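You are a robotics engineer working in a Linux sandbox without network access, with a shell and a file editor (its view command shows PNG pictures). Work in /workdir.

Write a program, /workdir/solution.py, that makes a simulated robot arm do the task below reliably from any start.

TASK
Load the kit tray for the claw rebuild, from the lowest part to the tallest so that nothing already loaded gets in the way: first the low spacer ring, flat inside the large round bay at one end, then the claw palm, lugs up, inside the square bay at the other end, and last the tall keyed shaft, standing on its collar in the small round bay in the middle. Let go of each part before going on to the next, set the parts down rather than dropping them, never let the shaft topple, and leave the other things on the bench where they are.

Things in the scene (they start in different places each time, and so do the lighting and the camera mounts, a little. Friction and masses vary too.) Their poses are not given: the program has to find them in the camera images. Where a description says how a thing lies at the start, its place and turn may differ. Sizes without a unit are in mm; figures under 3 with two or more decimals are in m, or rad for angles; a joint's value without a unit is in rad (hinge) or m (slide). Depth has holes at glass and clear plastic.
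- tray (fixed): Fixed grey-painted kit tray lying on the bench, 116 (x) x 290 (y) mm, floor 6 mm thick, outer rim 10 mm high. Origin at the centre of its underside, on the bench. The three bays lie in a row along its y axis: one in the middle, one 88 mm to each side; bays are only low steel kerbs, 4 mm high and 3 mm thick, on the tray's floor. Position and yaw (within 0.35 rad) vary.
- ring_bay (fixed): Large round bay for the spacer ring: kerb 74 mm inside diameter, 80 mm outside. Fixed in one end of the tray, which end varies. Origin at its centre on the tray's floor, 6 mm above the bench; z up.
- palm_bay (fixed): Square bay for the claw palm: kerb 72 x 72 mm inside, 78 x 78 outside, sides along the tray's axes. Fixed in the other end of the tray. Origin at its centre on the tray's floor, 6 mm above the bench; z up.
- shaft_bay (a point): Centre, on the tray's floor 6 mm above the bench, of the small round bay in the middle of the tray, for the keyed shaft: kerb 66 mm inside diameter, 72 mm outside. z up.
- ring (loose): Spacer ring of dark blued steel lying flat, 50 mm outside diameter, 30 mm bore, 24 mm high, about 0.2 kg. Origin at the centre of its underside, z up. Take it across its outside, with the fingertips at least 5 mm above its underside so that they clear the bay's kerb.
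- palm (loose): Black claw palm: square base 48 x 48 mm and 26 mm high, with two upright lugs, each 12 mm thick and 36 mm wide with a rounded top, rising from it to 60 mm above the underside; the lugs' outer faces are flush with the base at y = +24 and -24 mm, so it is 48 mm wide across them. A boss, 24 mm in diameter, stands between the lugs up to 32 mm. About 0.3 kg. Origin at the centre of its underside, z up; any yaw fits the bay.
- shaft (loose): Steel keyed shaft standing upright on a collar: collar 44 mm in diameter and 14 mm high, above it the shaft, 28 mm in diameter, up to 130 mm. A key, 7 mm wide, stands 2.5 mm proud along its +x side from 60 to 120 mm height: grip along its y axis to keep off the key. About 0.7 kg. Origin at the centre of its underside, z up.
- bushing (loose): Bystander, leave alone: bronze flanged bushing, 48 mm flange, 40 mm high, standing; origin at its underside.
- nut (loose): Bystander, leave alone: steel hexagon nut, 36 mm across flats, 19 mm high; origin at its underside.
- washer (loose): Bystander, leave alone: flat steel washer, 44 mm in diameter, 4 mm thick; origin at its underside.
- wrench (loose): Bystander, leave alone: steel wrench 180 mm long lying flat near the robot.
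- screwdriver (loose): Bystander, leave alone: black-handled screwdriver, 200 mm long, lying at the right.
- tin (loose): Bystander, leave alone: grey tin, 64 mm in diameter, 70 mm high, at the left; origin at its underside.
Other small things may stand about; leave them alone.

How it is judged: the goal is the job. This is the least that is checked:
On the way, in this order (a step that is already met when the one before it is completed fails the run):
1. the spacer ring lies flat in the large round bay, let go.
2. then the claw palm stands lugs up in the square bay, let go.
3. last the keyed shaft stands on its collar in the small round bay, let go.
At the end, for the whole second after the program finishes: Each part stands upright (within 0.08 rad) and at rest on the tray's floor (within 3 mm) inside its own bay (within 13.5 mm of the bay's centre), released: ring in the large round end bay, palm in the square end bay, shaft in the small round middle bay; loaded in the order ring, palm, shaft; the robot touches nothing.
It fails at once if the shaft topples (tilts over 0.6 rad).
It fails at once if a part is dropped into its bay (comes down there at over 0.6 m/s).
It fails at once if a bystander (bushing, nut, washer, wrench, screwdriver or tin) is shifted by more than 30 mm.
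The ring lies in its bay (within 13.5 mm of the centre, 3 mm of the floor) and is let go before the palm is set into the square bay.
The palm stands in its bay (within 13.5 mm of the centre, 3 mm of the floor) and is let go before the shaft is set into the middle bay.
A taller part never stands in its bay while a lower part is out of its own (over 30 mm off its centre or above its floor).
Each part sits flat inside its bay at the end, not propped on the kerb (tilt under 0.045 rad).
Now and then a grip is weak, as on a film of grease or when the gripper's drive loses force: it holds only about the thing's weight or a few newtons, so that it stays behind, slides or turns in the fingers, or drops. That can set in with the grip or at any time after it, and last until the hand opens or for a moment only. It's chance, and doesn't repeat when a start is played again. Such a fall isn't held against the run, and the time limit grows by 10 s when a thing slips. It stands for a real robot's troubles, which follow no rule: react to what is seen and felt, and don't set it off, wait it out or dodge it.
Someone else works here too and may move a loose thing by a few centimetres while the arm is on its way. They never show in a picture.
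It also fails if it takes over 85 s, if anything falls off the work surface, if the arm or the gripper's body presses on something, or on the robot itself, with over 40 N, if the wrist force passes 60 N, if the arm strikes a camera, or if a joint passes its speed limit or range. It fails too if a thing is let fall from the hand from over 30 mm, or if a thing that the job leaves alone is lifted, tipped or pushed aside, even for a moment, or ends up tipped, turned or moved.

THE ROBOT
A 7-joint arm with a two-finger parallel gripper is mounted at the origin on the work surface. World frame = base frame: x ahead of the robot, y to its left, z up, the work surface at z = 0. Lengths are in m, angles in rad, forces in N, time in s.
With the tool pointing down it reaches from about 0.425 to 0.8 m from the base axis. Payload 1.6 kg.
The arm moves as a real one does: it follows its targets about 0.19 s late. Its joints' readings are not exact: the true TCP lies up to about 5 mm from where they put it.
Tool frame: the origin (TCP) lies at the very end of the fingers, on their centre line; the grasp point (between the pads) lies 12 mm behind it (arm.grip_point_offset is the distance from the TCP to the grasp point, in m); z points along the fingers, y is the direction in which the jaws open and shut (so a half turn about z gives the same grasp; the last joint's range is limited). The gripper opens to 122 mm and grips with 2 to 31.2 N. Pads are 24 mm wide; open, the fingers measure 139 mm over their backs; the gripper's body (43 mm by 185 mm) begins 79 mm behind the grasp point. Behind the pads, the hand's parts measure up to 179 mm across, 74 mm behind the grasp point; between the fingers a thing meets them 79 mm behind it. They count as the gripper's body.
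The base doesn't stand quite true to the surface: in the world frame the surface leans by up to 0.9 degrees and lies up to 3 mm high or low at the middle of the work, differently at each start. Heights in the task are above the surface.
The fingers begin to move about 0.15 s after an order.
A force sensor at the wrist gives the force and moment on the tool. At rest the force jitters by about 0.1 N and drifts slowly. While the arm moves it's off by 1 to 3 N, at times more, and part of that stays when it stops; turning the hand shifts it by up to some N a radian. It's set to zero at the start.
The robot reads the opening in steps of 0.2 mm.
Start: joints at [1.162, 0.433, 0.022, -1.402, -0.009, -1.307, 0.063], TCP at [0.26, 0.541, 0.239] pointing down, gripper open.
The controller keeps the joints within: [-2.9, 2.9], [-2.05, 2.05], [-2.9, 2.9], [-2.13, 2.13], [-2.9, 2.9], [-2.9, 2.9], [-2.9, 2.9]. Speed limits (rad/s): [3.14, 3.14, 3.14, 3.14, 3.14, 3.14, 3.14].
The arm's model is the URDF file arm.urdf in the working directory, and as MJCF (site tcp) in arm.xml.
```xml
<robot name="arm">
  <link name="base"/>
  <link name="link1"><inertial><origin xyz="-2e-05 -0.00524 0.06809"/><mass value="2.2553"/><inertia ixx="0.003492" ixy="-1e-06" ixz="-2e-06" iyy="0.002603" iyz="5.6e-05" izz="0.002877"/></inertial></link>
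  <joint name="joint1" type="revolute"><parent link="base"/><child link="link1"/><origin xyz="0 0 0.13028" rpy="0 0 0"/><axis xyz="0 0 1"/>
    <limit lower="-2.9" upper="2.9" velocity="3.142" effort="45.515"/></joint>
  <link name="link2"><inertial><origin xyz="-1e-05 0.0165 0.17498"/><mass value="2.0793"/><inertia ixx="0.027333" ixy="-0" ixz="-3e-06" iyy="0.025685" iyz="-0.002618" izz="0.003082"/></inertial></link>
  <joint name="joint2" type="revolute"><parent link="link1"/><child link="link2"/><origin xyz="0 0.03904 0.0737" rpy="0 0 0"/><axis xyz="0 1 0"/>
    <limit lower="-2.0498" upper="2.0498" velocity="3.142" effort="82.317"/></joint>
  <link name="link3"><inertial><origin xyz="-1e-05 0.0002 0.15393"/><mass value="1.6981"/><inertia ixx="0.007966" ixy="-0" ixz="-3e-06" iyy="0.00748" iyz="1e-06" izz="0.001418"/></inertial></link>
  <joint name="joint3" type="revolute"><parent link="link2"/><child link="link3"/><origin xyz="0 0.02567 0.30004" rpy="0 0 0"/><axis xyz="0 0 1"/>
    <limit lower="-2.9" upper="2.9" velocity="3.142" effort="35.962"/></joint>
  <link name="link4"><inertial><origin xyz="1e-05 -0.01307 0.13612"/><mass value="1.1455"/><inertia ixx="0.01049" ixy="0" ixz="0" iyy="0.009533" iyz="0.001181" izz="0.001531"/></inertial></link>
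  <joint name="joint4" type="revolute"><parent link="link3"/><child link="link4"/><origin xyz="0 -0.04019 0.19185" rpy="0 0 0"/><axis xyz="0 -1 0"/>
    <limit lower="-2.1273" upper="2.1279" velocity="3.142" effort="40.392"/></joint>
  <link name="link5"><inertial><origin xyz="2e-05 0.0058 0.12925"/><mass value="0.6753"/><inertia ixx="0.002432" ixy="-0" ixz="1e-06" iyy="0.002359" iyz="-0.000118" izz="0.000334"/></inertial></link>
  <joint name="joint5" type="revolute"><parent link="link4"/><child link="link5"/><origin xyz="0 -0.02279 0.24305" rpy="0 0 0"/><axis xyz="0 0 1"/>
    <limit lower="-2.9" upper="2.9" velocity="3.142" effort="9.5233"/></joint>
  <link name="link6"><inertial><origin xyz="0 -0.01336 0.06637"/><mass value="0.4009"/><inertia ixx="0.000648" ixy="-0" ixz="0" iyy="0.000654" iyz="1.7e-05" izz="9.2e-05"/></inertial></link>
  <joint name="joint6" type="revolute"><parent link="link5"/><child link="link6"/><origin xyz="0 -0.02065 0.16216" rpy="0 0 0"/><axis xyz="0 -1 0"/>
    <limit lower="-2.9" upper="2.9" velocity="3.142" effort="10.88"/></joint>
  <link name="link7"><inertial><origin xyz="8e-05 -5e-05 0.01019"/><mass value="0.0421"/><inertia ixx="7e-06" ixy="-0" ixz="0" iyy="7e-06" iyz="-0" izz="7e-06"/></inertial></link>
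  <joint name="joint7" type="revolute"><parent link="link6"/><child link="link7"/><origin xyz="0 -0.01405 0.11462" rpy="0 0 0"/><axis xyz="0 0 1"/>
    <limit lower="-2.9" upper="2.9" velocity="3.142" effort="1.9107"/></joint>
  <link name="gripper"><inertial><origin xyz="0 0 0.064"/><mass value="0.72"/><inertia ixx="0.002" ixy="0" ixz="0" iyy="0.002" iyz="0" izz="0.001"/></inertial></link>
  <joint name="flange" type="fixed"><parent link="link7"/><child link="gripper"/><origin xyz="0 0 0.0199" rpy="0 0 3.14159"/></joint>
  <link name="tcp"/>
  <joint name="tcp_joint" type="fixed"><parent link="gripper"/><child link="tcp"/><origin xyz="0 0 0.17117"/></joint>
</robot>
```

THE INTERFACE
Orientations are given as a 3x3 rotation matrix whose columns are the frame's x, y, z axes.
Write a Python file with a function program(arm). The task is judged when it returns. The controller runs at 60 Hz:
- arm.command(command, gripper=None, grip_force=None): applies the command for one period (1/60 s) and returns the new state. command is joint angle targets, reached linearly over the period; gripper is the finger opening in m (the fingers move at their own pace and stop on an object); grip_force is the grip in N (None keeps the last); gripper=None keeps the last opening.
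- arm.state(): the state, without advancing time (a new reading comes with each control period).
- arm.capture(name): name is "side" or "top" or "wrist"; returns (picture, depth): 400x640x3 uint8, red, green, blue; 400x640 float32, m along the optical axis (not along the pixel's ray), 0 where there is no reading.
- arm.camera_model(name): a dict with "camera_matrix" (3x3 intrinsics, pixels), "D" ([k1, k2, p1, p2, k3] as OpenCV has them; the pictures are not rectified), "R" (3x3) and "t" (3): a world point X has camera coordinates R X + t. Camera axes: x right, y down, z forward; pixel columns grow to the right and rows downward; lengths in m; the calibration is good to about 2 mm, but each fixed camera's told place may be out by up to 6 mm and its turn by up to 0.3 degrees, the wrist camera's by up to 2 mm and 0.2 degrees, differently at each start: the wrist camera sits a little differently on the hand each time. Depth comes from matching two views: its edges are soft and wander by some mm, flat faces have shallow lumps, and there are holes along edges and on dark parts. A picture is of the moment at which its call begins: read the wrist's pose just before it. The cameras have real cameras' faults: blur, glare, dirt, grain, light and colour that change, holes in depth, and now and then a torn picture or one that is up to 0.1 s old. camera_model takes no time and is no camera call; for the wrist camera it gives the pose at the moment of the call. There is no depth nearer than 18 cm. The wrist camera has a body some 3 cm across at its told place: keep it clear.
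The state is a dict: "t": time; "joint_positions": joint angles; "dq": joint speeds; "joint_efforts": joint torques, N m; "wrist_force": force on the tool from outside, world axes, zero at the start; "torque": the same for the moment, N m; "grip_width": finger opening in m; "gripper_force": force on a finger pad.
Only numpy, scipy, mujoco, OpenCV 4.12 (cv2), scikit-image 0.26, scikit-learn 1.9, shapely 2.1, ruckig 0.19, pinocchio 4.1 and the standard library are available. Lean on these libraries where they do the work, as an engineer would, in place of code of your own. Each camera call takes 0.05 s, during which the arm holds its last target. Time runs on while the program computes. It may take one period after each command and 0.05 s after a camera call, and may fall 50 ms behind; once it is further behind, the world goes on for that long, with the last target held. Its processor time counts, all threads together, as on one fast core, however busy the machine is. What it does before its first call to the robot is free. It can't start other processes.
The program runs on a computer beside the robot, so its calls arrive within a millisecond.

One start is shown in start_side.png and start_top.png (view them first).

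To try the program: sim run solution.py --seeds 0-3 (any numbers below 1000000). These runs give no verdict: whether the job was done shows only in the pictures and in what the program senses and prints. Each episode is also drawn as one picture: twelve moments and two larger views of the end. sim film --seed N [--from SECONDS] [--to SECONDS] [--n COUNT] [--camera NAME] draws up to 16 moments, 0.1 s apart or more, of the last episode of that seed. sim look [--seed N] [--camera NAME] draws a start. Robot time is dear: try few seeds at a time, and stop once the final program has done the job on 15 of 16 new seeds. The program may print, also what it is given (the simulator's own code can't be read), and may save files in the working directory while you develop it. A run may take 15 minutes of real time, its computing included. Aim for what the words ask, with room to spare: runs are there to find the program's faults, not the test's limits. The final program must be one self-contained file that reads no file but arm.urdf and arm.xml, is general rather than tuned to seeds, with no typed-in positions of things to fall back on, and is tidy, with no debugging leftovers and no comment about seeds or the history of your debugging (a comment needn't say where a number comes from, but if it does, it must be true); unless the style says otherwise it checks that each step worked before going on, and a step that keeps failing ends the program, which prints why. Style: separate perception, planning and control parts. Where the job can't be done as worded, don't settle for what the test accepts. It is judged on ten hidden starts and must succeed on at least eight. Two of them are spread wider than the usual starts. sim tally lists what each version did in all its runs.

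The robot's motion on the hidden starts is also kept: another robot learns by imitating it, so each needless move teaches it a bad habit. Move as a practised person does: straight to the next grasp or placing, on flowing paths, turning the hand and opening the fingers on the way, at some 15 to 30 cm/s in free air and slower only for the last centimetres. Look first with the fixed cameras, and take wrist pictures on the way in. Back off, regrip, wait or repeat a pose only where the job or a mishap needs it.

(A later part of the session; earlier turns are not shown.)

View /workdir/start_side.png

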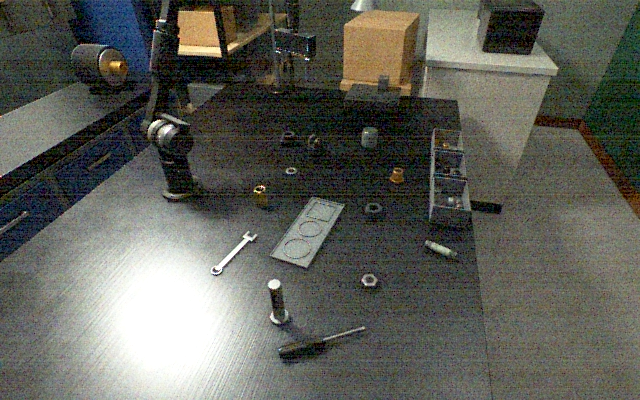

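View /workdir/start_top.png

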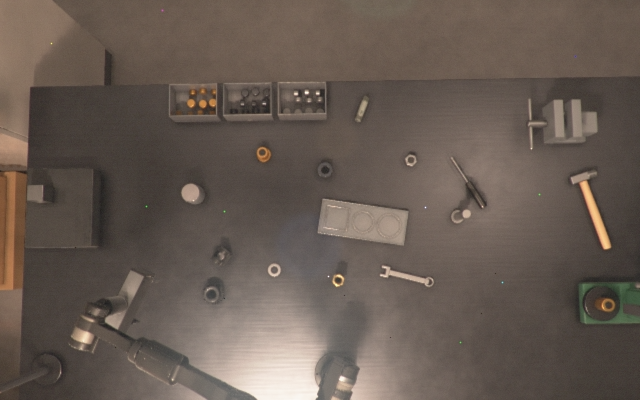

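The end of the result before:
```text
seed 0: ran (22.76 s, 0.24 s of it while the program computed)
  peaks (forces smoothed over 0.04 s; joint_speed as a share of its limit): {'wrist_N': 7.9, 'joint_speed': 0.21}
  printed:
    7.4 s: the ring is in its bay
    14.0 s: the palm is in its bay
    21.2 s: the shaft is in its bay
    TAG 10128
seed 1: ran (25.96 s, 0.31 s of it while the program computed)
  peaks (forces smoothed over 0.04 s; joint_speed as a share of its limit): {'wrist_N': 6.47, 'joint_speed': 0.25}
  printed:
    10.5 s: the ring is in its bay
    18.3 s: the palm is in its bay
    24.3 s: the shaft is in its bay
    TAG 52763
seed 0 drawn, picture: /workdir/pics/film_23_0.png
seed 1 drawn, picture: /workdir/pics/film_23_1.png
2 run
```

```bash
cd /workdir; python3 ev.py 10128; python3 ev.py 52763;  python3 ev.py 10128 0 23 8
```

View /workdir/pics/film_23_0.png

```text
{'ring': array([500.5, 253.4,   0. ]), 'palm': array([627.3,  78.8,  21.5]), 'shaft': array([ 408.2, -452. ,    0. ])} [ 437.9 -126.1  -18.6]
1.77 0 part ring [497.7 251.9   0. ] 0.060 0.83 3ms tcp [427.9 343.  147.3  37.9]  w 79.9
2.02 1 part ring [497.1 251.5   0. ] 0.050 0.91 7ms tcp [469.4 291.7 122.9  31.6]  w 79.9
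2.27 2 part ring [496.6 251.6   0. ] 0.043 0.91 12ms tcp [496.2 251.9  97.1  26.9]  w 79.9
2.52 3 part ring [496.6 251.6   0. ] 0.040 0.90 15ms tcp [495.5 256.8  60.7  27. ]  w 79.9
3.19 3 approach ring False 0.040 0.90 668ms tcp [496.4 252.7  17.5  26.6] lvl 2.3 w 79.9
3.56 3 pick ring None 0.040 0.90 705ms tcp [496.6 251.8  11.6  26.5] lvl 2.3 w 48.8
4.94 4 tray_pose  [ 434.7 -124.2  -19.9] 0.012 0.42 52ms tcp [479.9  73.2  82.2   7. ]  w 48.8
5.19 5 tray_pose  [ 435.8 -124.6  -19.4] 0.014 0.54 51ms tcp [473.2   7.7  82.4   0.2]  w 48.8
5.44 6 tray_pose  [ 436.3 -124.9  -19.3] 0.012 0.61 55ms tcp [467.8 -41.5  82.3  -4.3]  w 48.8
5.69 7 tray_pose  [ 436.1 -125.6  -19.4] 0.014 0.59 59ms tcp [467.3 -39.1  69.   -5. ]  w 48.8
6.58 7 approach ring True 0.014 0.59 955ms tcp [465.8 -41.3  18.2  -5.4] lvl 2.8 w 48.8
6.78 7 release ring None None 25ms tcp [467.1 -41.7  17.4  -5. ] lvl 2.8 w 53.1
7.41 8 part ring [466.2 -42.5   0. ] 0.057 0.90 7ms tcp [463.2 -42.9  73.7  -5.6]  w 65.0
7.41 8 check_placed ring None 0.057 0.90 106ms tcp [463.2 -42.9  73.7  -5.6] lvl 2.8 w 65.0
8.11 9 part palm [623.1  77.1  22.6] 0.047 0.82 16ms tcp [536.5   9.  138.1   5.9]  w 78.1
8.36 10 part palm [622.7  76.5  22.4] 0.042 0.88 19ms tcp [588.5  45.5 141.3  14.2]  w 78.1
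8.61 11 part palm [623.1  76.3  23. ] 0.052 0.89 19ms tcp [621.5  68.7 140.1  19.1]  w 78.1
8.86 12 part palm [624.4  76.4  21.7] 0.054 0.88 28ms tcp [626.6  74.7 118.8  21.8]  w 78.1
9.11 13 part palm [624.6  77.   22.4] 0.059 0.88 23ms tcp [623.9  75.5  82.1  22.5]  w 78.1
9.88 13 approach palm False 0.059 0.88 679ms tcp [624.8  77.   22.7  22.4] lvl 2.7 w 78.1
10.22 13 pick palm None 0.059 0.88 722ms tcp [624.4  77.2  17.   22.4] lvl 2.7 w 47.9
11.82 14 tray_pose  [ 435.7 -127.1  -19. ] 0.025 0.38 51ms tcp [ 480.7 -119.8   84.9   -5.2]  w 47.9
12.07 15 tray_pose  [ 435.2 -126.8  -18.8] 0.020 0.48 39ms tcp [ 442.4 -172.5   85.1  -12. ]  w 47.9
12.32 16 tray_pose  [ 434.  -128.7  -18.6] 0.017 0.50 52ms tcp [ 410.9 -210.4   84.3  -18.5]  w 47.9
12.57 17 tray_pose  [ 434.5 -127.6  -18.6] 0.014 0.48 51ms tcp [ 412.  -207.    65.8  -18.7]  w 47.9
13.09 17 approach palm True 0.014 0.48 788ms tcp [ 407.1 -210.4   27.1  -19.2] lvl 3.1 w 47.9
13.29 17 release palm None None 24ms tcp [ 408.3 -210.4   26.3  -19.5] lvl 3.1 w 52.2
14.07 18 part palm [ 406.9 -211.3  160.4] 0.060 0.84 24ms tcp [ 405.2 -210.1  112.2  -19.4]  w 63.0
14.07 18 check_placed palm None 0.060 0.84 119ms tcp [ 405.2 -210.1  112.2  -19.4] lvl 3.2 w 63.0
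14.96 19 part shaft [ 406.5 -452.9    0. ] 0.090 0.97 3ms tcp [ 406.9 -337.1  210.3  -30.3]  w 57.9
14.96 19 key_direction  None None 0ms tcp [ 406.9 -337.1  210.3  -30.3]  w 57.9
15.21 20 part shaft [ 406.  -452.2    0. ] 0.080 0.96 8ms tcp [ 408.1 -403.2  211.6  -35.5]  w 57.9
15.21 20 key_direction  None None 0ms tcp [ 408.1 -403.2  211.6  -35.5]  w 57.9
15.46 21 part shaft [ 405.4 -452.3    0. ] 0.074 0.96 8ms tcp [ 401.  -447.8  204.5  -39.1]  w 57.9
15.46 21 key_direction  None None 0ms tcp [ 401.  -447.8  204.5  -39.1]  w 57.9
15.71 22 part shaft [ 405.3 -452.5    0. ] 0.063 0.96 11ms tcp [ 409.1 -452.   177.8  -39.5]  w 57.9
15.71 22 key_direction  None None 0ms tcp [ 409.1 -452.   177.8  -39.5]  w 57.9
16.73 22 approach shaft False None 484ms tcp [ 405.4 -452.7   78.   -39.9] lvl 3.6 w 57.9
17.07 22 pick shaft None None 520ms tcp [ 405.8 -451.9   72.1  -39.7] lvl 3.6 w 29.8
18.57 23 tray_pose  [ 433.6 -127.5  -18.7] 0.022 0.48 47ms tcp [ 427.6 -241.6  156.6  -19.4]  w 29.8
18.82 24 tray_pose  [ 434.4 -127.4  -18.7] 0.026 0.58 31ms tcp [ 432.5 -175.2  157.   -13.2]  w 29.8
19.07 25 tray_pose  [ 434.6 -126.8  -18.8] 0.028 0.62 32ms tcp [ 433.7 -133.   156.5   -9.4]  w 29.8
19.32 26 tray_pose  [ 435.  -126.8  -18.9] 0.027 0.62 32ms tcp [ 435.7 -126.5  140.9   -8.2]  w 29.8
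19.57 27 tray_pose  [ 435.1 -126.7  -18.9] 0.023 0.60 31ms tcp [ 435.3 -126.3  107.9   -8.1]  w 29.8
19.82 28 tray_pose  [ 435.2 -126.6  -18.9] 0.021 0.58 31ms tcp [ 435.6 -126.9   89.1   -8.1]  w 29.8
20.19 29 approach shaft True 0.021 0.58 790ms tcp [ 435.8 -126.6   78.    -8.2] lvl 3.3 w 29.8
20.38 29 release shaft None None 12ms tcp [ 436.8 -126.9   77.7   -8.1] lvl 3.3 w 32.1
21.26 30 part shaft [ 435.8 -128.9    0. ] 0.054 0.95 3ms tcp [ 435.1 -125.5  182.9   -8. ]  w 43.1
21.26 30 check_placed shaft None 0.054 0.95 112ms tcp [ 435.1 -125.5  182.9   -8. ] lvl 3.3 w 43.1
{'ring': array([ 469.2, -432.2,    0. ]), 'palm': array([559.4, 276.1,  69.3]), 'shaft': array([589.1,  10.8,   0. ])} [458.3 -69.2  16.7]
4.14 0 part ring [ 477.7 -443.8    0. ] 0.053 0.89 7ms tcp [ 443.4 -320.3  147.2  -31.2]  w 79.9
4.39 1 part ring [ 477.2 -443.2    0. ] 0.039 0.94 3ms tcp [ 457.8 -386.9  122.8  -38.1]  w 79.9
4.64 2 part ring [ 476.9 -443.     0. ] 0.045 0.93 7ms tcp [ 466.8 -433.7  102.2  -41.9]  w 79.9
4.89 3 part ring [ 476.7 -442.9    0. ] 0.043 0.92 11ms tcp [ 475.5 -443.6   75.7  -43.2]  w 79.9
5.14 4 part ring [ 476.9 -442.8    0. ] 0.046 0.91 11ms tcp [ 476.1 -445.2   42.4  -43.4]  w 79.9
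5.64 4 approach ring False 0.046 0.91 1141ms tcp [ 477.4 -442.7   19.1  -43.2] lvl 4.3 w 79.9
6.01 4 pick ring None 0.046 0.91 1195ms tcp [ 477.1 -442.9   13.6  -43.3] lvl 4.3 w 48.5
8.01 5 tray_pose  [467.1 -77.9  18.2] 0.018 0.73 55ms tcp [448.2 -99.7  87.   -9.5]  w 48.5
8.26 6 tray_pose  [467.1 -77.3  18.2] 0.018 0.76 56ms tcp [440.9 -32.4  87.1  -3.2]  w 48.5
8.51 7 tray_pose  [466.6 -75.8  18.2] 0.012 0.67 60ms tcp [440.3  10.3  86.    0.1]  w 48.5
8.76 8 tray_pose  [466.9 -75.1  18.3] 0.016 0.59 59ms tcp [440.   12.4  65.3   0.9]  w 48.5
9.68 8 approach ring True 0.016 0.59 1055ms tcp [439.6   8.1  17.3   1.6] lvl 2.8 w 48.5
9.89 8 release ring None None 28ms tcp [440.7   8.7  16.4   1.5] lvl 2.8 w 55.2
10.54 9 part ring [439.5   9.    0. ] 0.056 0.93 11ms tcp [437.    8.9  75.9   1.7]  w 65.0
10.54 9 check_placed ring None 0.056 0.93 124ms tcp [437.    8.9  75.9   1.7] lvl 2.5 w 65.0
11.59 10 part palm [562.6 266.4  72.1] 0.033 0.66 19ms tcp [511.6 169.3 141.1  42.5]  w 78.1
11.84 11 part palm [563.9 266.4  70.2] 0.056 0.92 28ms tcp [538.8 231.4 141.   57.6]  w 78.1
12.09 12 part palm [563.5 265.7  69.9] 0.057 0.87 15ms tcp [549.6 272.7 140.6  66.6]  w 78.1
12.34 13 part palm [564.2 266.5  71. ] 0.064 0.87 32ms tcp [557.8 273.4 131.9  69.2]  w 78.1
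12.59 14 part palm [563.6 266.   70.4] 0.052 0.84 28ms tcp [565.4 266.3 103.6  69.9]  w 78.1
13.49 14 approach palm False 0.052 0.84 811ms tcp [563.6 266.5  21.1  70.4] lvl 0.9 w 78.1
13.84 14 pick palm None 0.052 0.84 861ms tcp [564.1 266.1  15.2  70.5] lvl 0.9 w 47.9
15.74 15 tray_pose  [466.7 -78.4  18.4] 0.028 0.36 47ms tcp [518.5 -45.3 160.5  33.9]  w 47.9
15.99 16 tray_pose  [465.9 -78.6  18.6] 0.025 0.49 44ms tcp [ 510.  -111.3  136.5   26.9]  w 47.9
16.24 17 tray_pose  [466.2 -80.1  18.7] 0.017 0.56 31ms tcp [ 499.3 -158.4   96.7   20. ]  w 47.9
16.49 18 tray_pose  [466.1 -80.   18.8] 0.014 0.53 32ms tcp [ 495.9 -160.9   75.1   18.7]  w 47.9
17.38 18 approach palm True 0.014 0.53 800ms tcp [ 494.6 -164.3   23.9   18.3] lvl 3.1 w 47.9
17.57 18 release palm None None 17ms tcp [ 494.4 -164.3   23.2   18.2] lvl 3.1 w 52.2
18.38 19 part palm [ 494.9 -163.3   18.1] 0.052 0.85 20ms tcp [ 493.1 -163.3  111.8   18.2]  w 63.0
18.38 19 check_placed palm None 0.052 0.85 108ms tcp [ 493.1 -163.3  111.8   18.2] lvl 3.2 w 63.0
19.06 20 part shaft [593.    1.2   0. ] 0.056 0.94 7ms tcp [533.4 -92.3 199.6  26.3]  w 57.9
19.06 20 key_direction  None None 0ms tcp [533.4 -92.3 199.6  26.3]  w 57.9
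19.31 21 part shaft [593.5   1.2   0. ] 0.064 0.97 11ms tcp [563.4 -33.6 212.2  32.5]  w 57.9
19.31 21 key_direction  None None 0ms tcp [563.4 -33.6 212.2  32.5]  w 57.9
19.56 22 part shaft [593.4   0.9   0. ] 0.079 0.91 7ms tcp [580.    7.  211.5  35.7]  w 57.9
19.56 22 key_direction  None None 0ms tcp [580.    7.  211.5  35.7]  w 57.9
19.81 23 part shaft [593.8   1.2   0. ] 0.066 0.97 7ms tcp [588.9   7.8 201.9  37. ]  w 57.9
19.81 23 key_direction  None None 0ms tcp [588.9   7.8 201.9  37. ]  w 57.9
20.06 24 part shaft [593.6   1.    0. ] 0.068 0.93 7ms tcp [594.9   1.7 174.3  37.5]  w 57.9
20.06 24 key_direction  None None 0ms tcp [594.9   1.7 174.3  37.5]  w 57.9
21.07 24 approach shaft False None 505ms tcp [593.8  -0.4  77.1  37.6] lvl 2.7 w 57.9
21.43 24 pick shaft None None 540ms tcp [594.4   0.3  71.2  37.7] lvl 2.7 w 29.5
22.23 25 tray_pose  None 0.271 0.15 43ms tcp [567.4 -12.9 111.4  36. ]  w 29.5
22.48 26 tray_pose  [466.4 -77.7  18.6] 0.031 0.28 32ms tcp [516.4 -49.7 113.1  31.7]  w 29.5
22.73 27 tray_pose  [466.  -77.6  18.4] 0.032 0.53 35ms tcp [475.4 -77.7 113.2  28.3]  w 29.5
22.98 28 tray_pose  [466.1 -78.5  18.4] 0.029 0.60 32ms tcp [469.8 -75.1  98.1  28.3]  w 29.5
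23.34 29 approach shaft True 0.029 0.60 498ms tcp [465.5 -78.6  77.8  27.8] lvl 2.8 w 29.5
23.52 29 release shaft None None 16ms tcp [466.4 -80.1  77.9  27.7] lvl 2.8 w 31.8
24.39 30 part shaft [465.8 -78.2   0. ] 0.051 0.97 8ms tcp [465.9 -79.  179.9  27.9]  w 43.1
24.39 30 check_placed shaft None 0.051 0.97 95ms tcp [465.9 -79.  179.9  27.9] lvl 2.9 w 43.1
0.41 [255.9 546.2 226.9  64.6] [255.9 546.2 226.6  64.6] [-0.4 -0.3  1.2] [-1.1  0.1  0.4] 121.8 0.0
0.54 [257.8 544.  226.9  64.3] [256.  546.7 226.9  64.6] [-0.   0.1  0.6] [ 0.6 -1.3 -0.7] 121.8 0.0
0.68 [267.9 531.9 226.9  62.7] [256.4 547.7 226.3  64.6] [-1.1  0.9  2.1] [4.1 2.6 0.1] 103.7 0.0
0.81 [287.4 508.6 225.7  59.7] [264.4 536.7 223.   63.3] [-1.6  0.3  0.3] [4.  0.9 0.7] 82.9 0.0
0.94 [310.4 481.1 217.   56.1] [282.  516.6 223.8  60.6] [-0.9 -1.2 -0.1] [ 1.5 -0.4 -1.2] 80.2 0.0
1.07 [333.4 453.4 203.2  52.5] [304.  491.2 218.1  57.3] [0.  2.1 1.6] [ 1.5 -0.2  0.4] 79.9 0.0
1.21 [356.5 425.8 187.7  48.9] [327.  464.1 206.5  53.8] [1.9 2.1 0.3] [-0.1 -2.6  0.4] 79.9 0.0
1.34 [379.6 398.2 172.3  45.3] [350.1 436.5 192.1  50.2] [-0.5  1.2 -1.5] [-0.9 -2.3 -0.4] 79.9 0.0
1.48 [402.6 370.5 157.3  41.7] [373.1 408.7 178.   46.5] [0.8 0.5 1.4] [-1.2 -1.5 -0.6] 79.9 0.0
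1.61 [425.7 342.9 142.5  38.2] [396.2 381.1 166.7  42.9] [0.7 2.5 2.7] [-1.3 -3.2 -0.8] 79.9 0.0
1.79 [457.4 304.9 122.8  33.2] [427.9 343.  147.3  37.9] [-1.2  0.9  0.1] [ 0.8 -1.4 -0.6] 79.9 0.0
1.93 [478.9 278.2 112.2  30.2] [450.1 315.3 133.7  34.4] [2.9 0.4 1. ] [-1.8 -4.6 -0.9] 79.9 0.0
2.11 [494.3 255.3  93.7  27.6] [479.8 278.4 116.9  30.1] [1.1 0.  1.6] [-3.2 -5.2 -0.8] 79.9 0.0
2.29 [497.1 251.5  70.   26.5] [496.2 251.9  97.1  26.9] [ 2.1 -0.1  1.6] [-4.9 -6.3 -1.3] 79.9 0.0
2.42 [496.6 251.6  51.3  26.5] [496.1 254.3  78.2  26.8] [1.  0.2 0. ] [ 0.9 -4.1  0.2] 79.9 0.0
2.61 [496.6 251.6  29.5  26.5] [494.7 257.1  51.6  27. ] [ 0.5 -0.2  0.3] [ 2.  -1.4  0.6] 79.9 0.0
2.74 [496.6 251.6  25.1  26.5] [495.2 254.7  35.7  26.8] [ 1.5  0.6 -1. ] [-2.1 -3.8 -0.4] 79.9 0.0
2.88 [496.6 251.6  23.2  26.5] [495.6 253.8  28.   26.7] [ 1.1 -0.8  0.6] [-1.1 -3.9 -0.3] 79.9 0.0
3.01 [496.6 251.6  17.7  26.5] [496.4 253.3  24.3  26.7] [ 0.4 -1.   1.3] [-1.1 -4.4 -1.7] 79.9 0.0
3.14 [496.6 251.6  12.7  26.5] [496.4 252.9  19.4  26.6] [ 1.2 -0.3  1. ] [-1.2 -3.4 -1.1] 79.9 0.0
3.27 [496.6 251.6  11.3  26.5] [496.3 252.6  14.5  26.6] [ 1.2 -0.2  1. ] [-0.6 -3.7 -0.6] 79.9 0.0
3.41 [496.6 251.6  11.3  26.5] [496.5 251.9  12.2  26.5] [ 0.5 -0.6  1. ] [-1.1 -3.5 -0.9] 73.3 0.0
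3.54 [496.6 251.6  11.3  26.5] [496.5 251.9  11.6  26.5] [-0.6  2.1 -0.5] [-2.5 -8.4 -0.7] 49.2 7.4
3.67 [496.6 251.6  13.2  26.5] [496.6 251.8  11.6  26.6] [ 0.8 -0.   1.1] [ 2.4 -0.7 -1.3] 48.8 31.0
3.81 [496.6 251.6  27.5  26.5] [496.6 251.7  11.6  26.5] [ 1.7  0.2 -0.5] [  8.7 -12.9  -1.6] 48.8 31.0
3.94 [496.6 250.9  52.9  26.5] [488.9 247.2  16.6  26.5] [-0.7 -0.1 -3.4] [-10.1   7.5  -0.8] 48.8 31.0
4.08 [495.8 243.2  74.2  25.6] [494.2 249.2  39.4  26.4] [ 3.3 -0.4  0.1] [  8.2 -20.2  -0.7] 48.8 31.0
4.21 [493.7 223.4  81.2  23.5] [493.7 243.6  61.1  25.8] [ 2.1 -0.3 -0.1] [ 3.5 -4.7 -1.9] 48.8 31.0
4.34 [490.5 192.2  81.3  20. ] [496.7 229.7  76.3  24. ] [ 1.8  0.4 -1.9] [ 12.7 -19.9  -1.3] 48.8 31.0
4.47 [486.8 156.5  81.3  16.2] [492.1 200.8  80.4  21. ] [ 1.7  1.4 -2.5] [-0.5 -1.9 -0.7] 48.8 31.0
4.61 [483.  120.7  81.3  12.2] [489.  166.8  81.5  17.4] [ 2.   0.2 -0.7] [-0.6 -5.  -1.1] 48.8 31.0
4.74 [479.3  84.9  81.3   8.3] [486.  131.4  82.   13.5] [ 1.7 -1.9 -0.1] [-2.  -4.3 -2.1] 48.8 31.0
4.88 [475.6  49.1  81.3   4.4] [482.2  95.6  82.1   9.6] [ 1.4 -2.2 -1.1] [-0.7 -4.6 -1.3] 48.8 31.0
5.06 [471.1   1.   81.3  -0.7] [477.   46.5  82.3   4.1] [ 1.1 -2.2 -2.3] [-2.5 -5.1 -2.1] 48.8 31.0
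5.24 [468.7 -32.1  81.3  -2.9] [472.5  -0.6  82.4  -0.6] [ 2.1 -3.2 -0.2] [-4.7 -4.8 -1.2] 48.8 31.0
5.38 [467.1 -41.5  80.7  -4.2] [469.7 -30.5  82.5  -3.3] [ 1.1 -1.1 -1.1] [-7.6 -6.9 -1.6] 48.8 31.0
5.56 [465.4 -41.6  63.9  -5.6] [466.7 -44.4  80.6  -4.9] [ 1.6 -1.7 -0. ] [-12.1  -2.9  -3. ] 48.8 31.0
5.74 [465.4 -41.9  38.3  -5.6] [467.1 -37.5  64.7  -4.9] [ 2.1 -0.9  0.2] [ 4.  -4.3 -1.1] 48.8 31.0
5.88 [465.3 -42.6  24.9  -5.6] [466.2 -39.4  46.9  -5.2] [ 1.8 -2.1 -0.1] [-4.5 -4.6 -2. ] 48.8 31.0
6.01 [465.3 -42.6  24.1  -5.6] [465.6 -40.3  32.3  -5.3] [ 1.6 -0.2 -0.8] [-2.7 -5.5 -1.3] 48.8 31.0
6.14 [465.3 -42.6  23.7  -5.6] [465.6 -40.9  26.8  -5.4] [ 1.  -0.8 -1.1] [-3.5 -3.9 -1.1] 48.8 31.0
6.28 [465.3 -42.6  18.9  -5.6] [466.  -41.2  24.5  -5.4] [ 0.9 -1.1 -0.8] [-3.5 -5.5 -1.3] 48.8 31.0
6.41 [465.3 -42.6  17.8  -5.6] [465.6 -40.7  20.7  -5.4] [ 1.3 -1.  -1.2] [-5.  -4.6 -1.6] 48.8 31.0
6.54 [465.3 -42.6  14.9  -5.6] [465.6 -41.2  18.4  -5.4] [ 0.9 -1.6 -0.8] [-6.4 -4.9 -2.3] 48.8 31.0
6.67 [465.3 -42.6  18.2  -5.6] [466.3 -41.5  18.1  -5.1] [ 0.1 -0.3  7.3] [18.8 15.3 -0.6] 48.8 31.0
6.81 [465.3 -42.6  18.2  -5.6] [467.5 -41.8  17.3  -5.1] [ 1.6 -1.6  0.1] [-3.9 -5.4 -2.1] 58.2 0.0
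6.94 [465.3 -42.6  23.5  -5.6] [466.1 -41.9  17.6  -5.3] [ 1.3 -0.7  0.9] [-3.  -4.6 -1.9] 64.6 0.0
7.08 [465.3 -42.6  43.3  -5.6] [462.9 -42.4  18.9  -5.4] [ 1.8 -1.   0.3] [-2.3 -9.4 -2. ] 65.0 0.0
7.21 [465.3 -42.6  69.8  -5.6] [459.6 -42.6  34.4  -5.5] [ 0.7 -0.5  1. ] [-2.9 -4.6 -1.4] 65.0 0.0
7.34 [465.3 -42.6  94.5  -5.6] [462.4 -42.9  58.1  -5.6] [ 3.3 -1.8  1.1] [-3.7 -5.3 -2.3] 65.0 0.0
7.53 [467.6 -40.9 108.3  -5.2] [463.5 -42.9  88.8  -5.6] [ 1.5 -0.3  0.9] [-3.8 -4.2 -1.5] 65.0 0.0
7.66 [479.6 -31.8 112.1  -3.2] [464.4 -42.6 101.4  -5.3] [ 0.7 -1.5  0.9] [-5.4 -4.5 -2. ] 74.9 0.0
7.79 [503.3 -14.1 124.6   0.8] [474.5 -39.6 111.2  -4.2] [ 0.6 -0.4  1.4] [-5.5  0.4 -1.1] 77.9 0.0
7.92 [531.9   7.3 136.2   5.6] [494.8 -28.4 123.9  -1.5] [0.2 1.1 3.2] [-10.3  -2.6  -1. ] 78.1 0.0
8.06 [564.3  31.6 137.8  11. ] [522.7  -4.  134.9   3.3] [ 1.2 -0.1 -0. ] [-5.5 -5.8 -1.8] 78.1 0.0
8.24 [599.2  57.5 137.9  16.7] [561.3  26.2 140.8   9.9] [ 1.6 -0.7  2. ] [-6.  -4.8 -1.3] 78.1 0.0
8.43 [623.2  72.  137.9  19.5] [599.3  53.1 141.2  15.5] [ 2.8 -1.2  1.2] [ -2.7 -21.6  -1.2] 78.1 0.0
8.56 [626.2  74.4 132.1  21. ] [616.6  66.9 141.   18.2] [ 1.6 -0.7  0.9] [ 3.2 -6.6 -1. ] 78.1 0.0
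8.74 [622.8  75.8 110.4  22.4] [624.   72.5 133.2  20.5] [ 2.1 -0.3  1.4] [ 0.5 -3.7 -1.5] 78.1 0.0
8.93 [623.2  76.3  84.7  22.9] [626.2  75.2 111.6  22.2] [-0.1 -0.7  1.9] [-1.  -3.5 -1.6] 78.1 0.0
9.06 [624.1  76.4  63.7  21.9] [624.   75.4  92.   22.6] [-0.3 -1.2  1.3] [-1.7 -2.3 -1.3] 78.1 0.0
9.24 [624.5  76.7  41.6  22. ] [624.3  75.6  66.1  22.1] [ 1.2 -0.2  0.4] [-0.7 -4.1 -1.5] 78.1 0.0
9.38 [624.6  77.   34.   22.4] [624.4  76.   48.1  22. ] [ 1.  -0.4  1. ] [-2.7 -4.4 -0.8] 78.1 0.0
9.51 [624.6  77.   30.1  22.4] [624.4  76.3  37.8  22.2] [ 0.6 -0.2  0.5] [-2.2 -5.  -1. ] 78.1 0.0
9.64 [624.6  77.   23.9  22.4] [624.9  77.   32.1  22.3] [ 2.3 -1.3  1.4] [-1.4 -4.8 -1. ] 78.1 0.0
9.78 [624.6  77.   19.6  22.4] [624.7  77.   26.3  22.4] [ 1.  -0.3  1. ] [-2.  -2.9 -0.4] 78.1 0.0
9.91 [624.6  77.   16.7  22.4] [624.7  77.   21.4  22.4] [ 0.7 -0.   0.5] [-1.6 -4.4  0.1] 78.1 0.0
10.04 [624.6  77.   16.7  22.4] [624.5  77.   18.   22.4] [ 0.8 -0.1  0.8] [-1.1 -3.8 -1.3] 77.2 0.0
10.18 [624.6  77.   16.7  22.4] [624.6  77.   17.1  22.4] [ 1.1 -0.2  1.1] [-1.2 -4.7 -0.3] 56.8 0.0
10.31 [624.6  77.   17.4  22.4] [624.4  77.2  17.   22.4] [ 1.  -0.4  1.1] [10.1 -1.1 -0.5] 47.9 31.0
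10.44 [624.6  77.   27.8  22.4] [624.4  77.2  17.   22.4] [ 1.1 -0.2  1.4] [ 5.1 -4.3 -1. ] 47.9 31.0
10.57 [624.4  76.8  51.   22.3] [620.   76.6  17.7  22.3] [ 1.  -0.8 -2.4] [ 0.3 -6.  -0.9] 47.9 31.0
10.71 [619.2  71.6  73.   20.7] [617.4  75.8  35.   22.3] [ 1.5 -1.8 -1.6] [-2.2 -4.5 -0.5] 47.9 31.0
10.84 [603.5  54.9  81.4  17.2] [619.9  75.6  62.6  21.2] [ 0.4 -0.9 -3.8] [ 8.2 -2.5 -1.1] 47.9 31.0
10.97 [583.2  28.5  81.7  13.5] [611.6  61.9  78.9  18.4] [ 2.8 -0.6 -0.9] [  5.2 -19.5  -1.1] 47.9 31.0
11.11 [562.7  -0.2  81.7   9.9] [591.2  37.7  82.4  14.9] [ 1.4 -2.  -3.2] [ 0.8 -4.  -0.7] 47.9 31.0
11.24 [542.2 -28.8  81.7   6.2] [571.9   9.9  83.8  11.3] [ 1.2  0.8 -2.2] [-2.6 -5.2 -1.6] 47.9 31.0
11.38 [521.8 -57.4  81.7   2.6] [551.8 -18.8  84.4   7.7] [ 1.3 -2.  -1.9] [-2.6 -4.7 -1.8] 47.9 28.0
11.51 [501.3 -86.1  81.7  -1. ] [531.6 -47.6  84.5   4. ] [ 1.6 -1.  -4.7] [-2.6 -4.3 -1.8] 47.9 31.0
11.64 [ 480.8 -114.7   81.7   -4.7] [511.3 -76.5  84.7   0.4] [ 1.6 -2.4  0.8] [-3.  -4.8 -1. ] 47.9 31.0
11.78 [ 457.8 -146.9   81.7   -8.8] [ 490.9 -105.3   84.8   -3.3] [ 1.  -2.4 -1.1] [-2.7 -5.2 -1.3] 47.9 31.0
11.96 [ 432.9 -181.6   81.7  -13.2] [ 462.6 -144.5   85.    -8.3] [ 3.3 -1.9 -3. ] [-3.9 -4.2 -1.8] 47.9 31.0
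12.14 [ 411.3 -205.9   81.7  -17.9] [ 434.8 -182.6   85.1  -13.4] [ 2.4 -1.8 -3.1] [-6.7 -2.9 -2. ] 47.9 31.0
12.28 [ 406.9 -210.2   77.8  -19.3] [ 415.9 -205.8   85.3  -17.4] [ 0.4 -1.3 -2.6] [-22.1   3.3  -1.2] 47.9 31.0
12.46 [ 406.4 -211.1   57.3  -19.4] [ 410.3 -209.5   80.3  -18.9] [ 0.4 -0.4 -0.7] [-1.2 -2.9 -2. ] 47.9 31.0
12.64 [ 406.  -212.1   37.   -19.4] [ 410.7 -208.2   59.2  -18.7] [ 0.7 -0.6 -2.1] [-2.6 -6.6 -2.6] 47.9 31.0
12.78 [ 406.5 -211.    31.1  -19.4] [ 407.3 -210.3   43.8  -19.1] [ 1.2 -1.  -3.5] [-3.3 -4.9 -2.7] 47.9 31.0
12.91 [ 406.5 -211.    25.9  -19.4] [ 406.5 -210.8   34.4  -19.3] [ 1.3 -1.6 -2.8] [-4.7 -3.9 -3.1] 47.9 31.0
13.04 [ 406.5 -211.    23.3  -19.4] [ 407.1 -210.5   28.3  -19.3] [ 1.8 -1.7 -1.8] [-5.1 -6.7 -1.9] 47.9 31.0
13.18 [ 406.5 -211.    27.1  -19.4] [ 408.4 -210.7   27.   -19.5] [ 0.6 -1.3  6.2] [-25.5   4.7  -5.7] 47.9 31.0
13.31 [ 406.5 -211.    27.1  -19.4] [ 408.2 -210.4   26.2  -19.5] [ 1.7 -1.3  0. ] [-2.6 -6.5 -0.9] 54.5 0.0
13.44 [ 406.5 -211.    31.1  -19.4] [ 407.9 -210.4   26.4  -19.4] [ 0.9 -0.8  0.7] [-4.4 -4.8 -1.1] 62.5 0.0
13.57 [ 406.5 -211.    49.1  -19.4] [ 405.7 -209.5   27.3  -19.3] [ 2.  -1.6 -0.7] [ -5.8 -11.   -2.3] 63.0 0.0
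13.71 [ 406.5 -211.    75.4  -19.4] [ 401.6 -208.3   41.   -19.3] [ 0.3 -1.4  0. ] [-5.  -4.7 -1.3] 63.0 0.0
13.84 [ 406.5 -211.   102.1  -19.4] [ 404.8 -209.9   64.2  -19.3] [ 0.7 -2.5  1.1] [-8.1 -9.2 -0.8] 63.0 0.0
13.97 [ 406.5 -211.   127.6  -19.4] [ 404.9 -209.9   89.9  -19.3] [-0.6 -1.3  4. ] [-5.1 -5.3 -2. ] 63.0 0.0
14.16 [ 406.5 -212.1  145.3  -19.4] [ 405.4 -210.3  122.7  -19.4] [ 1.3 -0.   1.4] [-4.3 -5.7 -2.4] 63.0 0.0
14.29 [ 406.5 -221.1  154.2  -20.2] [ 405.1 -211.3  137.4  -19.5] [ 1.6 -0.5  1.4] [-2.6 -5.2 -1.6] 59.5 0.0
14.43 [ 406.7 -242.5  174.4  -22. ] [ 404.7 -218.4  149.6  -20.1] [ 0.9 -0.8 -0.2] [-1.6 -5.7 -1.3] 58.2 0.0
14.56 [ 406.9 -274.9  197.   -24.8] [ 404.8 -235.9  167.2  -21.6] [ 2.2 -1.1  0.6] [-2.9 -6.3 -1.3] 57.9 0.0
14.69 [ 407.2 -310.8  207.5  -27.8] [ 406.  -264.1  190.6  -24. ] [ 1.2 -1.5  1.6] [-3.5 -3.9 -2. ] 57.9 0.0
14.82 [ 407.4 -346.8  208.2  -30.9] [ 406.9 -297.5  205.1  -26.9] [-0.7 -0.6  1.7] [-3.9 -5.2 -2.6] 57.9 0.0
15.01 [ 407.8 -396.   208.2  -35.1] [ 407.3 -346.6  210.6  -31.1] [-0.  -3.5 -0.3] [-7.4 -3.1 -1.6] 57.9 0.0
15.14 [ 407.4 -426.6  208.1  -37.1] [ 408.5 -381.6  211.6  -33.9] [-0.5 -0.6  0.9] [-5.  -7.1 -4. ] 57.9 0.0
15.32 [ 406.9 -449.4  201.2  -38.8] [ 405.2 -425.1  210.7  -37.2] [-0.4 -1.4 -0.2] [-6.3 -3.2 -2.4] 57.9 0.0
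15.51 [ 406.2 -452.4  180.9  -39.8] [ 401.5 -449.5  201.8  -39.2] [ 0.6 -2.8  1.4] [-11.5  -0.5  -2.9] 57.9 0.0
15.64 [ 405.4 -452.3  162.2  -39.9] [ 407.9 -452.9  189.4  -39.5] [ 3.3 -3.7  1.2] [-13.6 -11.6  -1.3] 57.9 0.0
15.82 [ 405.3 -452.5  136.6  -39.9] [ 409.9 -450.2  163.4  -39.4] [ 2.4 -0.8  1.3] [-0.7 -9.1 -2.2] 57.9 0.0
15.96 [ 405.3 -452.5  117.9  -39.9] [ 407.6 -451.7  143.7  -39.6] [ 1.5 -1.2  0.2] [-5.4 -3.7 -3.1] 57.9 0.0
16.09 [ 405.3 -452.5   99.9  -39.9] [ 406.9 -452.3  124.7  -39.7] [ 2.3 -1.4  1.3] [-5.6 -5.1 -2.8] 57.9 0.0
16.23 [ 405.3 -452.5   90.5  -39.9] [ 406.4 -451.9  106.6  -39.7] [ 1.9 -2.3  0.1] [-6.7 -5.8 -2.4] 57.9 0.0
16.36 [ 405.3 -452.5   84.9  -39.9] [ 405.9 -452.    94.8  -39.8] [ 1.8 -2.7  0.6] [-6.4 -3.5 -1.6] 57.9 0.0
16.49 [ 405.3 -452.5   79.4  -39.9] [ 405.7 -452.5   87.6  -39.8] [ 1.4 -1.7  1. ] [-6.2 -5.4 -2.5] 57.9 0.0
16.62 [ 405.3 -452.5   74.9  -39.9] [ 405.4 -452.6   81.7  -39.9] [ 1.3 -1.6  0.5] [-6.3 -4.5 -1.3] 57.9 0.0
16.76 [ 405.3 -452.5   71.7  -39.9] [ 405.4 -452.7   76.8  -39.9] [ 0.9 -1.4  1.1] [-6.4 -5.8 -2.5] 57.9 0.0
16.89 [ 405.3 -452.5   71.6  -39.9] [ 405.2 -452.5   73.1  -39.9] [ 1.9 -2.1  0.9] [-7.6 -4.9 -2.6] 57.2 0.0
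17.02 [ 405.3 -452.5   71.6  -39.9] [ 405.3 -452.6   72.1  -39.9] [ 1.2 -2.1  1.2] [-6.9 -4.3 -2.7] 36.9 0.0
17.16 [ 405.3 -452.5   72.3  -39.9] [ 405.3 -452.4   72.1  -39.7] [ 1.3 -1.   1.6] [  1.6 -14.1  -2.9] 29.8 31.0
17.29 [ 405.3 -452.5   82.7  -39.9] [ 405.3 -452.5   72.1  -39.7] [ 1.3 -2.1  0.8] [-10.4  -3.2  -1.9] 29.8 31.0
17.43 [ 405.3 -452.3  106.6  -39.8] [ 402.4 -449.1   72.5  -39.6] [ 1.3 -2.6 -7.9] [-24.9 -17.3  -2.1] 29.8 31.0
17.56 [ 405.8 -447.1  132.9  -39.3] [ 398.1 -444.1   87.5  -39.7] [-0.3  1.2 -9.3] [ 5.3  5.4 -2.7] 29.8 31.0
17.69 [ 407.3 -430.4  151.4  -37.7] [ 401.4 -447.7  114.8  -39.6] [ 0.6 -2.7 -5.2] [-28.1 -19.5  -1.8] 29.8 31.0
17.82 [ 409.9 -401.6  155.6  -34.9] [ 397.2 -439.   137.4  -39. ] [ 0.7 -3.5 -4.9] [-25.1  20.2  -2.9] 29.8 31.0
17.96 [ 413.1 -366.3  155.6  -31.4] [ 406.  -417.3  152.4  -36.5] [-0.2 -1.2 -1.8] [-42.6  -6.   -2.7] 29.8 31.0
18.09 [ 416.3 -330.4  155.6  -27.9] [ 415.  -375.2  154.3  -32.6] [-0.8 -2.7 -5.1] [-16.1   4.8  -1.2] 29.8 31.0
18.23 [ 419.5 -294.6  155.6  -24.4] [ 419.5 -339.9  155.6  -29.1] [ 0.  -4.3 -6. ] [-11.6  -1.3  -2.5] 29.8 31.0
18.36 [ 422.7 -258.7  155.6  -20.9] [ 421.3 -305.8  156.1  -25.8] [ 1.4 -2.  -3. ] [-9.9 -1.6 -0.9] 29.8 31.0
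18.49 [ 426.  -222.9  155.6  -17.4] [ 424.7 -269.4  156.4  -22.2] [ 0.9 -1.7 -5.9] [-5.5 -2.7 -2.1] 29.8 31.0
18.68 [ 430.  -174.4  155.6  -12.8] [ 429.7 -218.4  156.8  -17.2] [ 2.6 -0.3 -5.9] [ 11.6 -13.   -2.6] 29.8 31.0
18.86 [ 431.7 -139.7  155.6  -10.3] [ 432.8 -170.9  157.   -12.8] [ 2.   2.8 -6.5] [11.2 -8.8 -0.7] 29.8 31.0
18.99 [ 433.4 -129.   154.8   -8.7] [ 432.2 -146.1  157.2  -10.7] [ 1.1 -2.5 -6.2] [-8.1 -1.4 -0.7] 29.8 31.0
19.18 [ 434.5 -127.3  137.8   -8.1] [ 435.2 -129.3  154.6   -8.8] [ 1.  -0.7 -4.9] [-2.4 -5.2 -1.4] 29.8 31.0
19.36 [ 434.6 -126.8  112.1   -8.1] [ 435.5 -126.5  138.7   -8.2] [ 1. -2. -8.] [-6.9 -3.6 -1.4] 29.8 31.0
19.49 [ 435.  -126.8   96.2   -8.1] [ 435.2 -126.4  120.6   -8.1] [ 2.  -1.5 -5.9] [-5.1 -5.3 -1.7] 29.8 31.0
19.68 [ 435.1 -126.7   87.3   -8.1] [ 435.  -126.3  100.1   -8.1] [ 0.9 -0.6 -6.8] [-2.2 -0.5 -1.3] 29.8 31.0
19.86 [ 435.1 -126.7   80.1   -8.1] [ 435.6 -126.9   88.1   -8.1] [ 1.  -1.7 -6.5] [-3.8 -4.6 -1.8] 29.8 31.0
19.99 [ 435.2 -126.6   77.4   -8.1] [ 435.3 -126.7   82.4   -8.1] [ 1.8 -1.1 -5.6] [-2.8 -3.  -1.6] 29.8 31.0
20.18 [ 435.2 -126.6   73.4   -8.1] [ 435.5 -126.6   78.    -8.1] [ 0.9 -0.8 -3.5] [ 4.  11.6 -1.6] 29.8 31.0
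20.31 [ 435.2 -126.6   78.    -8.1] [ 436.2 -126.8   77.9   -8.2] [-0.4  0.3  4.2] [ 8.4 32.7 -3.3] 29.8 31.0
20.44 [ 435.2 -126.6   78.3   -8.1] [ 438.7 -127.7   77.8   -8.1] [ 2.6 -0.7  0.5] [ -5.3 -15.1  -1.4] 39.6 0.0
20.57 [ 435.2 -126.6   86.9   -8.1] [ 435.2 -126.9   77.9   -8.2] [ 1.7 -1.2  1. ] [-2.8 -4.9 -2.3] 42.8 0.0
20.71 [ 435.2 -126.6  109.6   -8.1] [ 431.9 -126.2   81.3   -8.1] [ 1.6 -1.2 -1.4] [-2.9 -4.3 -2.2] 43.1 0.0
20.84 [ 435.2 -126.6  136.2   -8.1] [ 432.2 -125.9  100.1   -8.1] [ 1.2 -0.9  1. ] [-3.1 -6.  -1.5] 43.1 0.0
20.98 [ 435.2 -126.6  162.9   -8.1] [ 434.3 -126.1  124.5   -8.1] [ 2.9 -2.5 -0.3] [-3.8 -5.2 -2. ] 43.1 0.0
21.11 [ 435.2 -126.6  189.4   -8.1] [ 434.7 -125.9  150.6   -8. ] [ 3.7 -0.7  2. ] [-2.9 -4.9 -1.7] 43.1 0.0
21.29 [ 435.2 -126.6  212.5   -8.1] [ 435.2 -125.5  185.7   -8. ] [1.4 0.4 1.1] [-3.  -4.2 -1. ] 43.1 0.0
```

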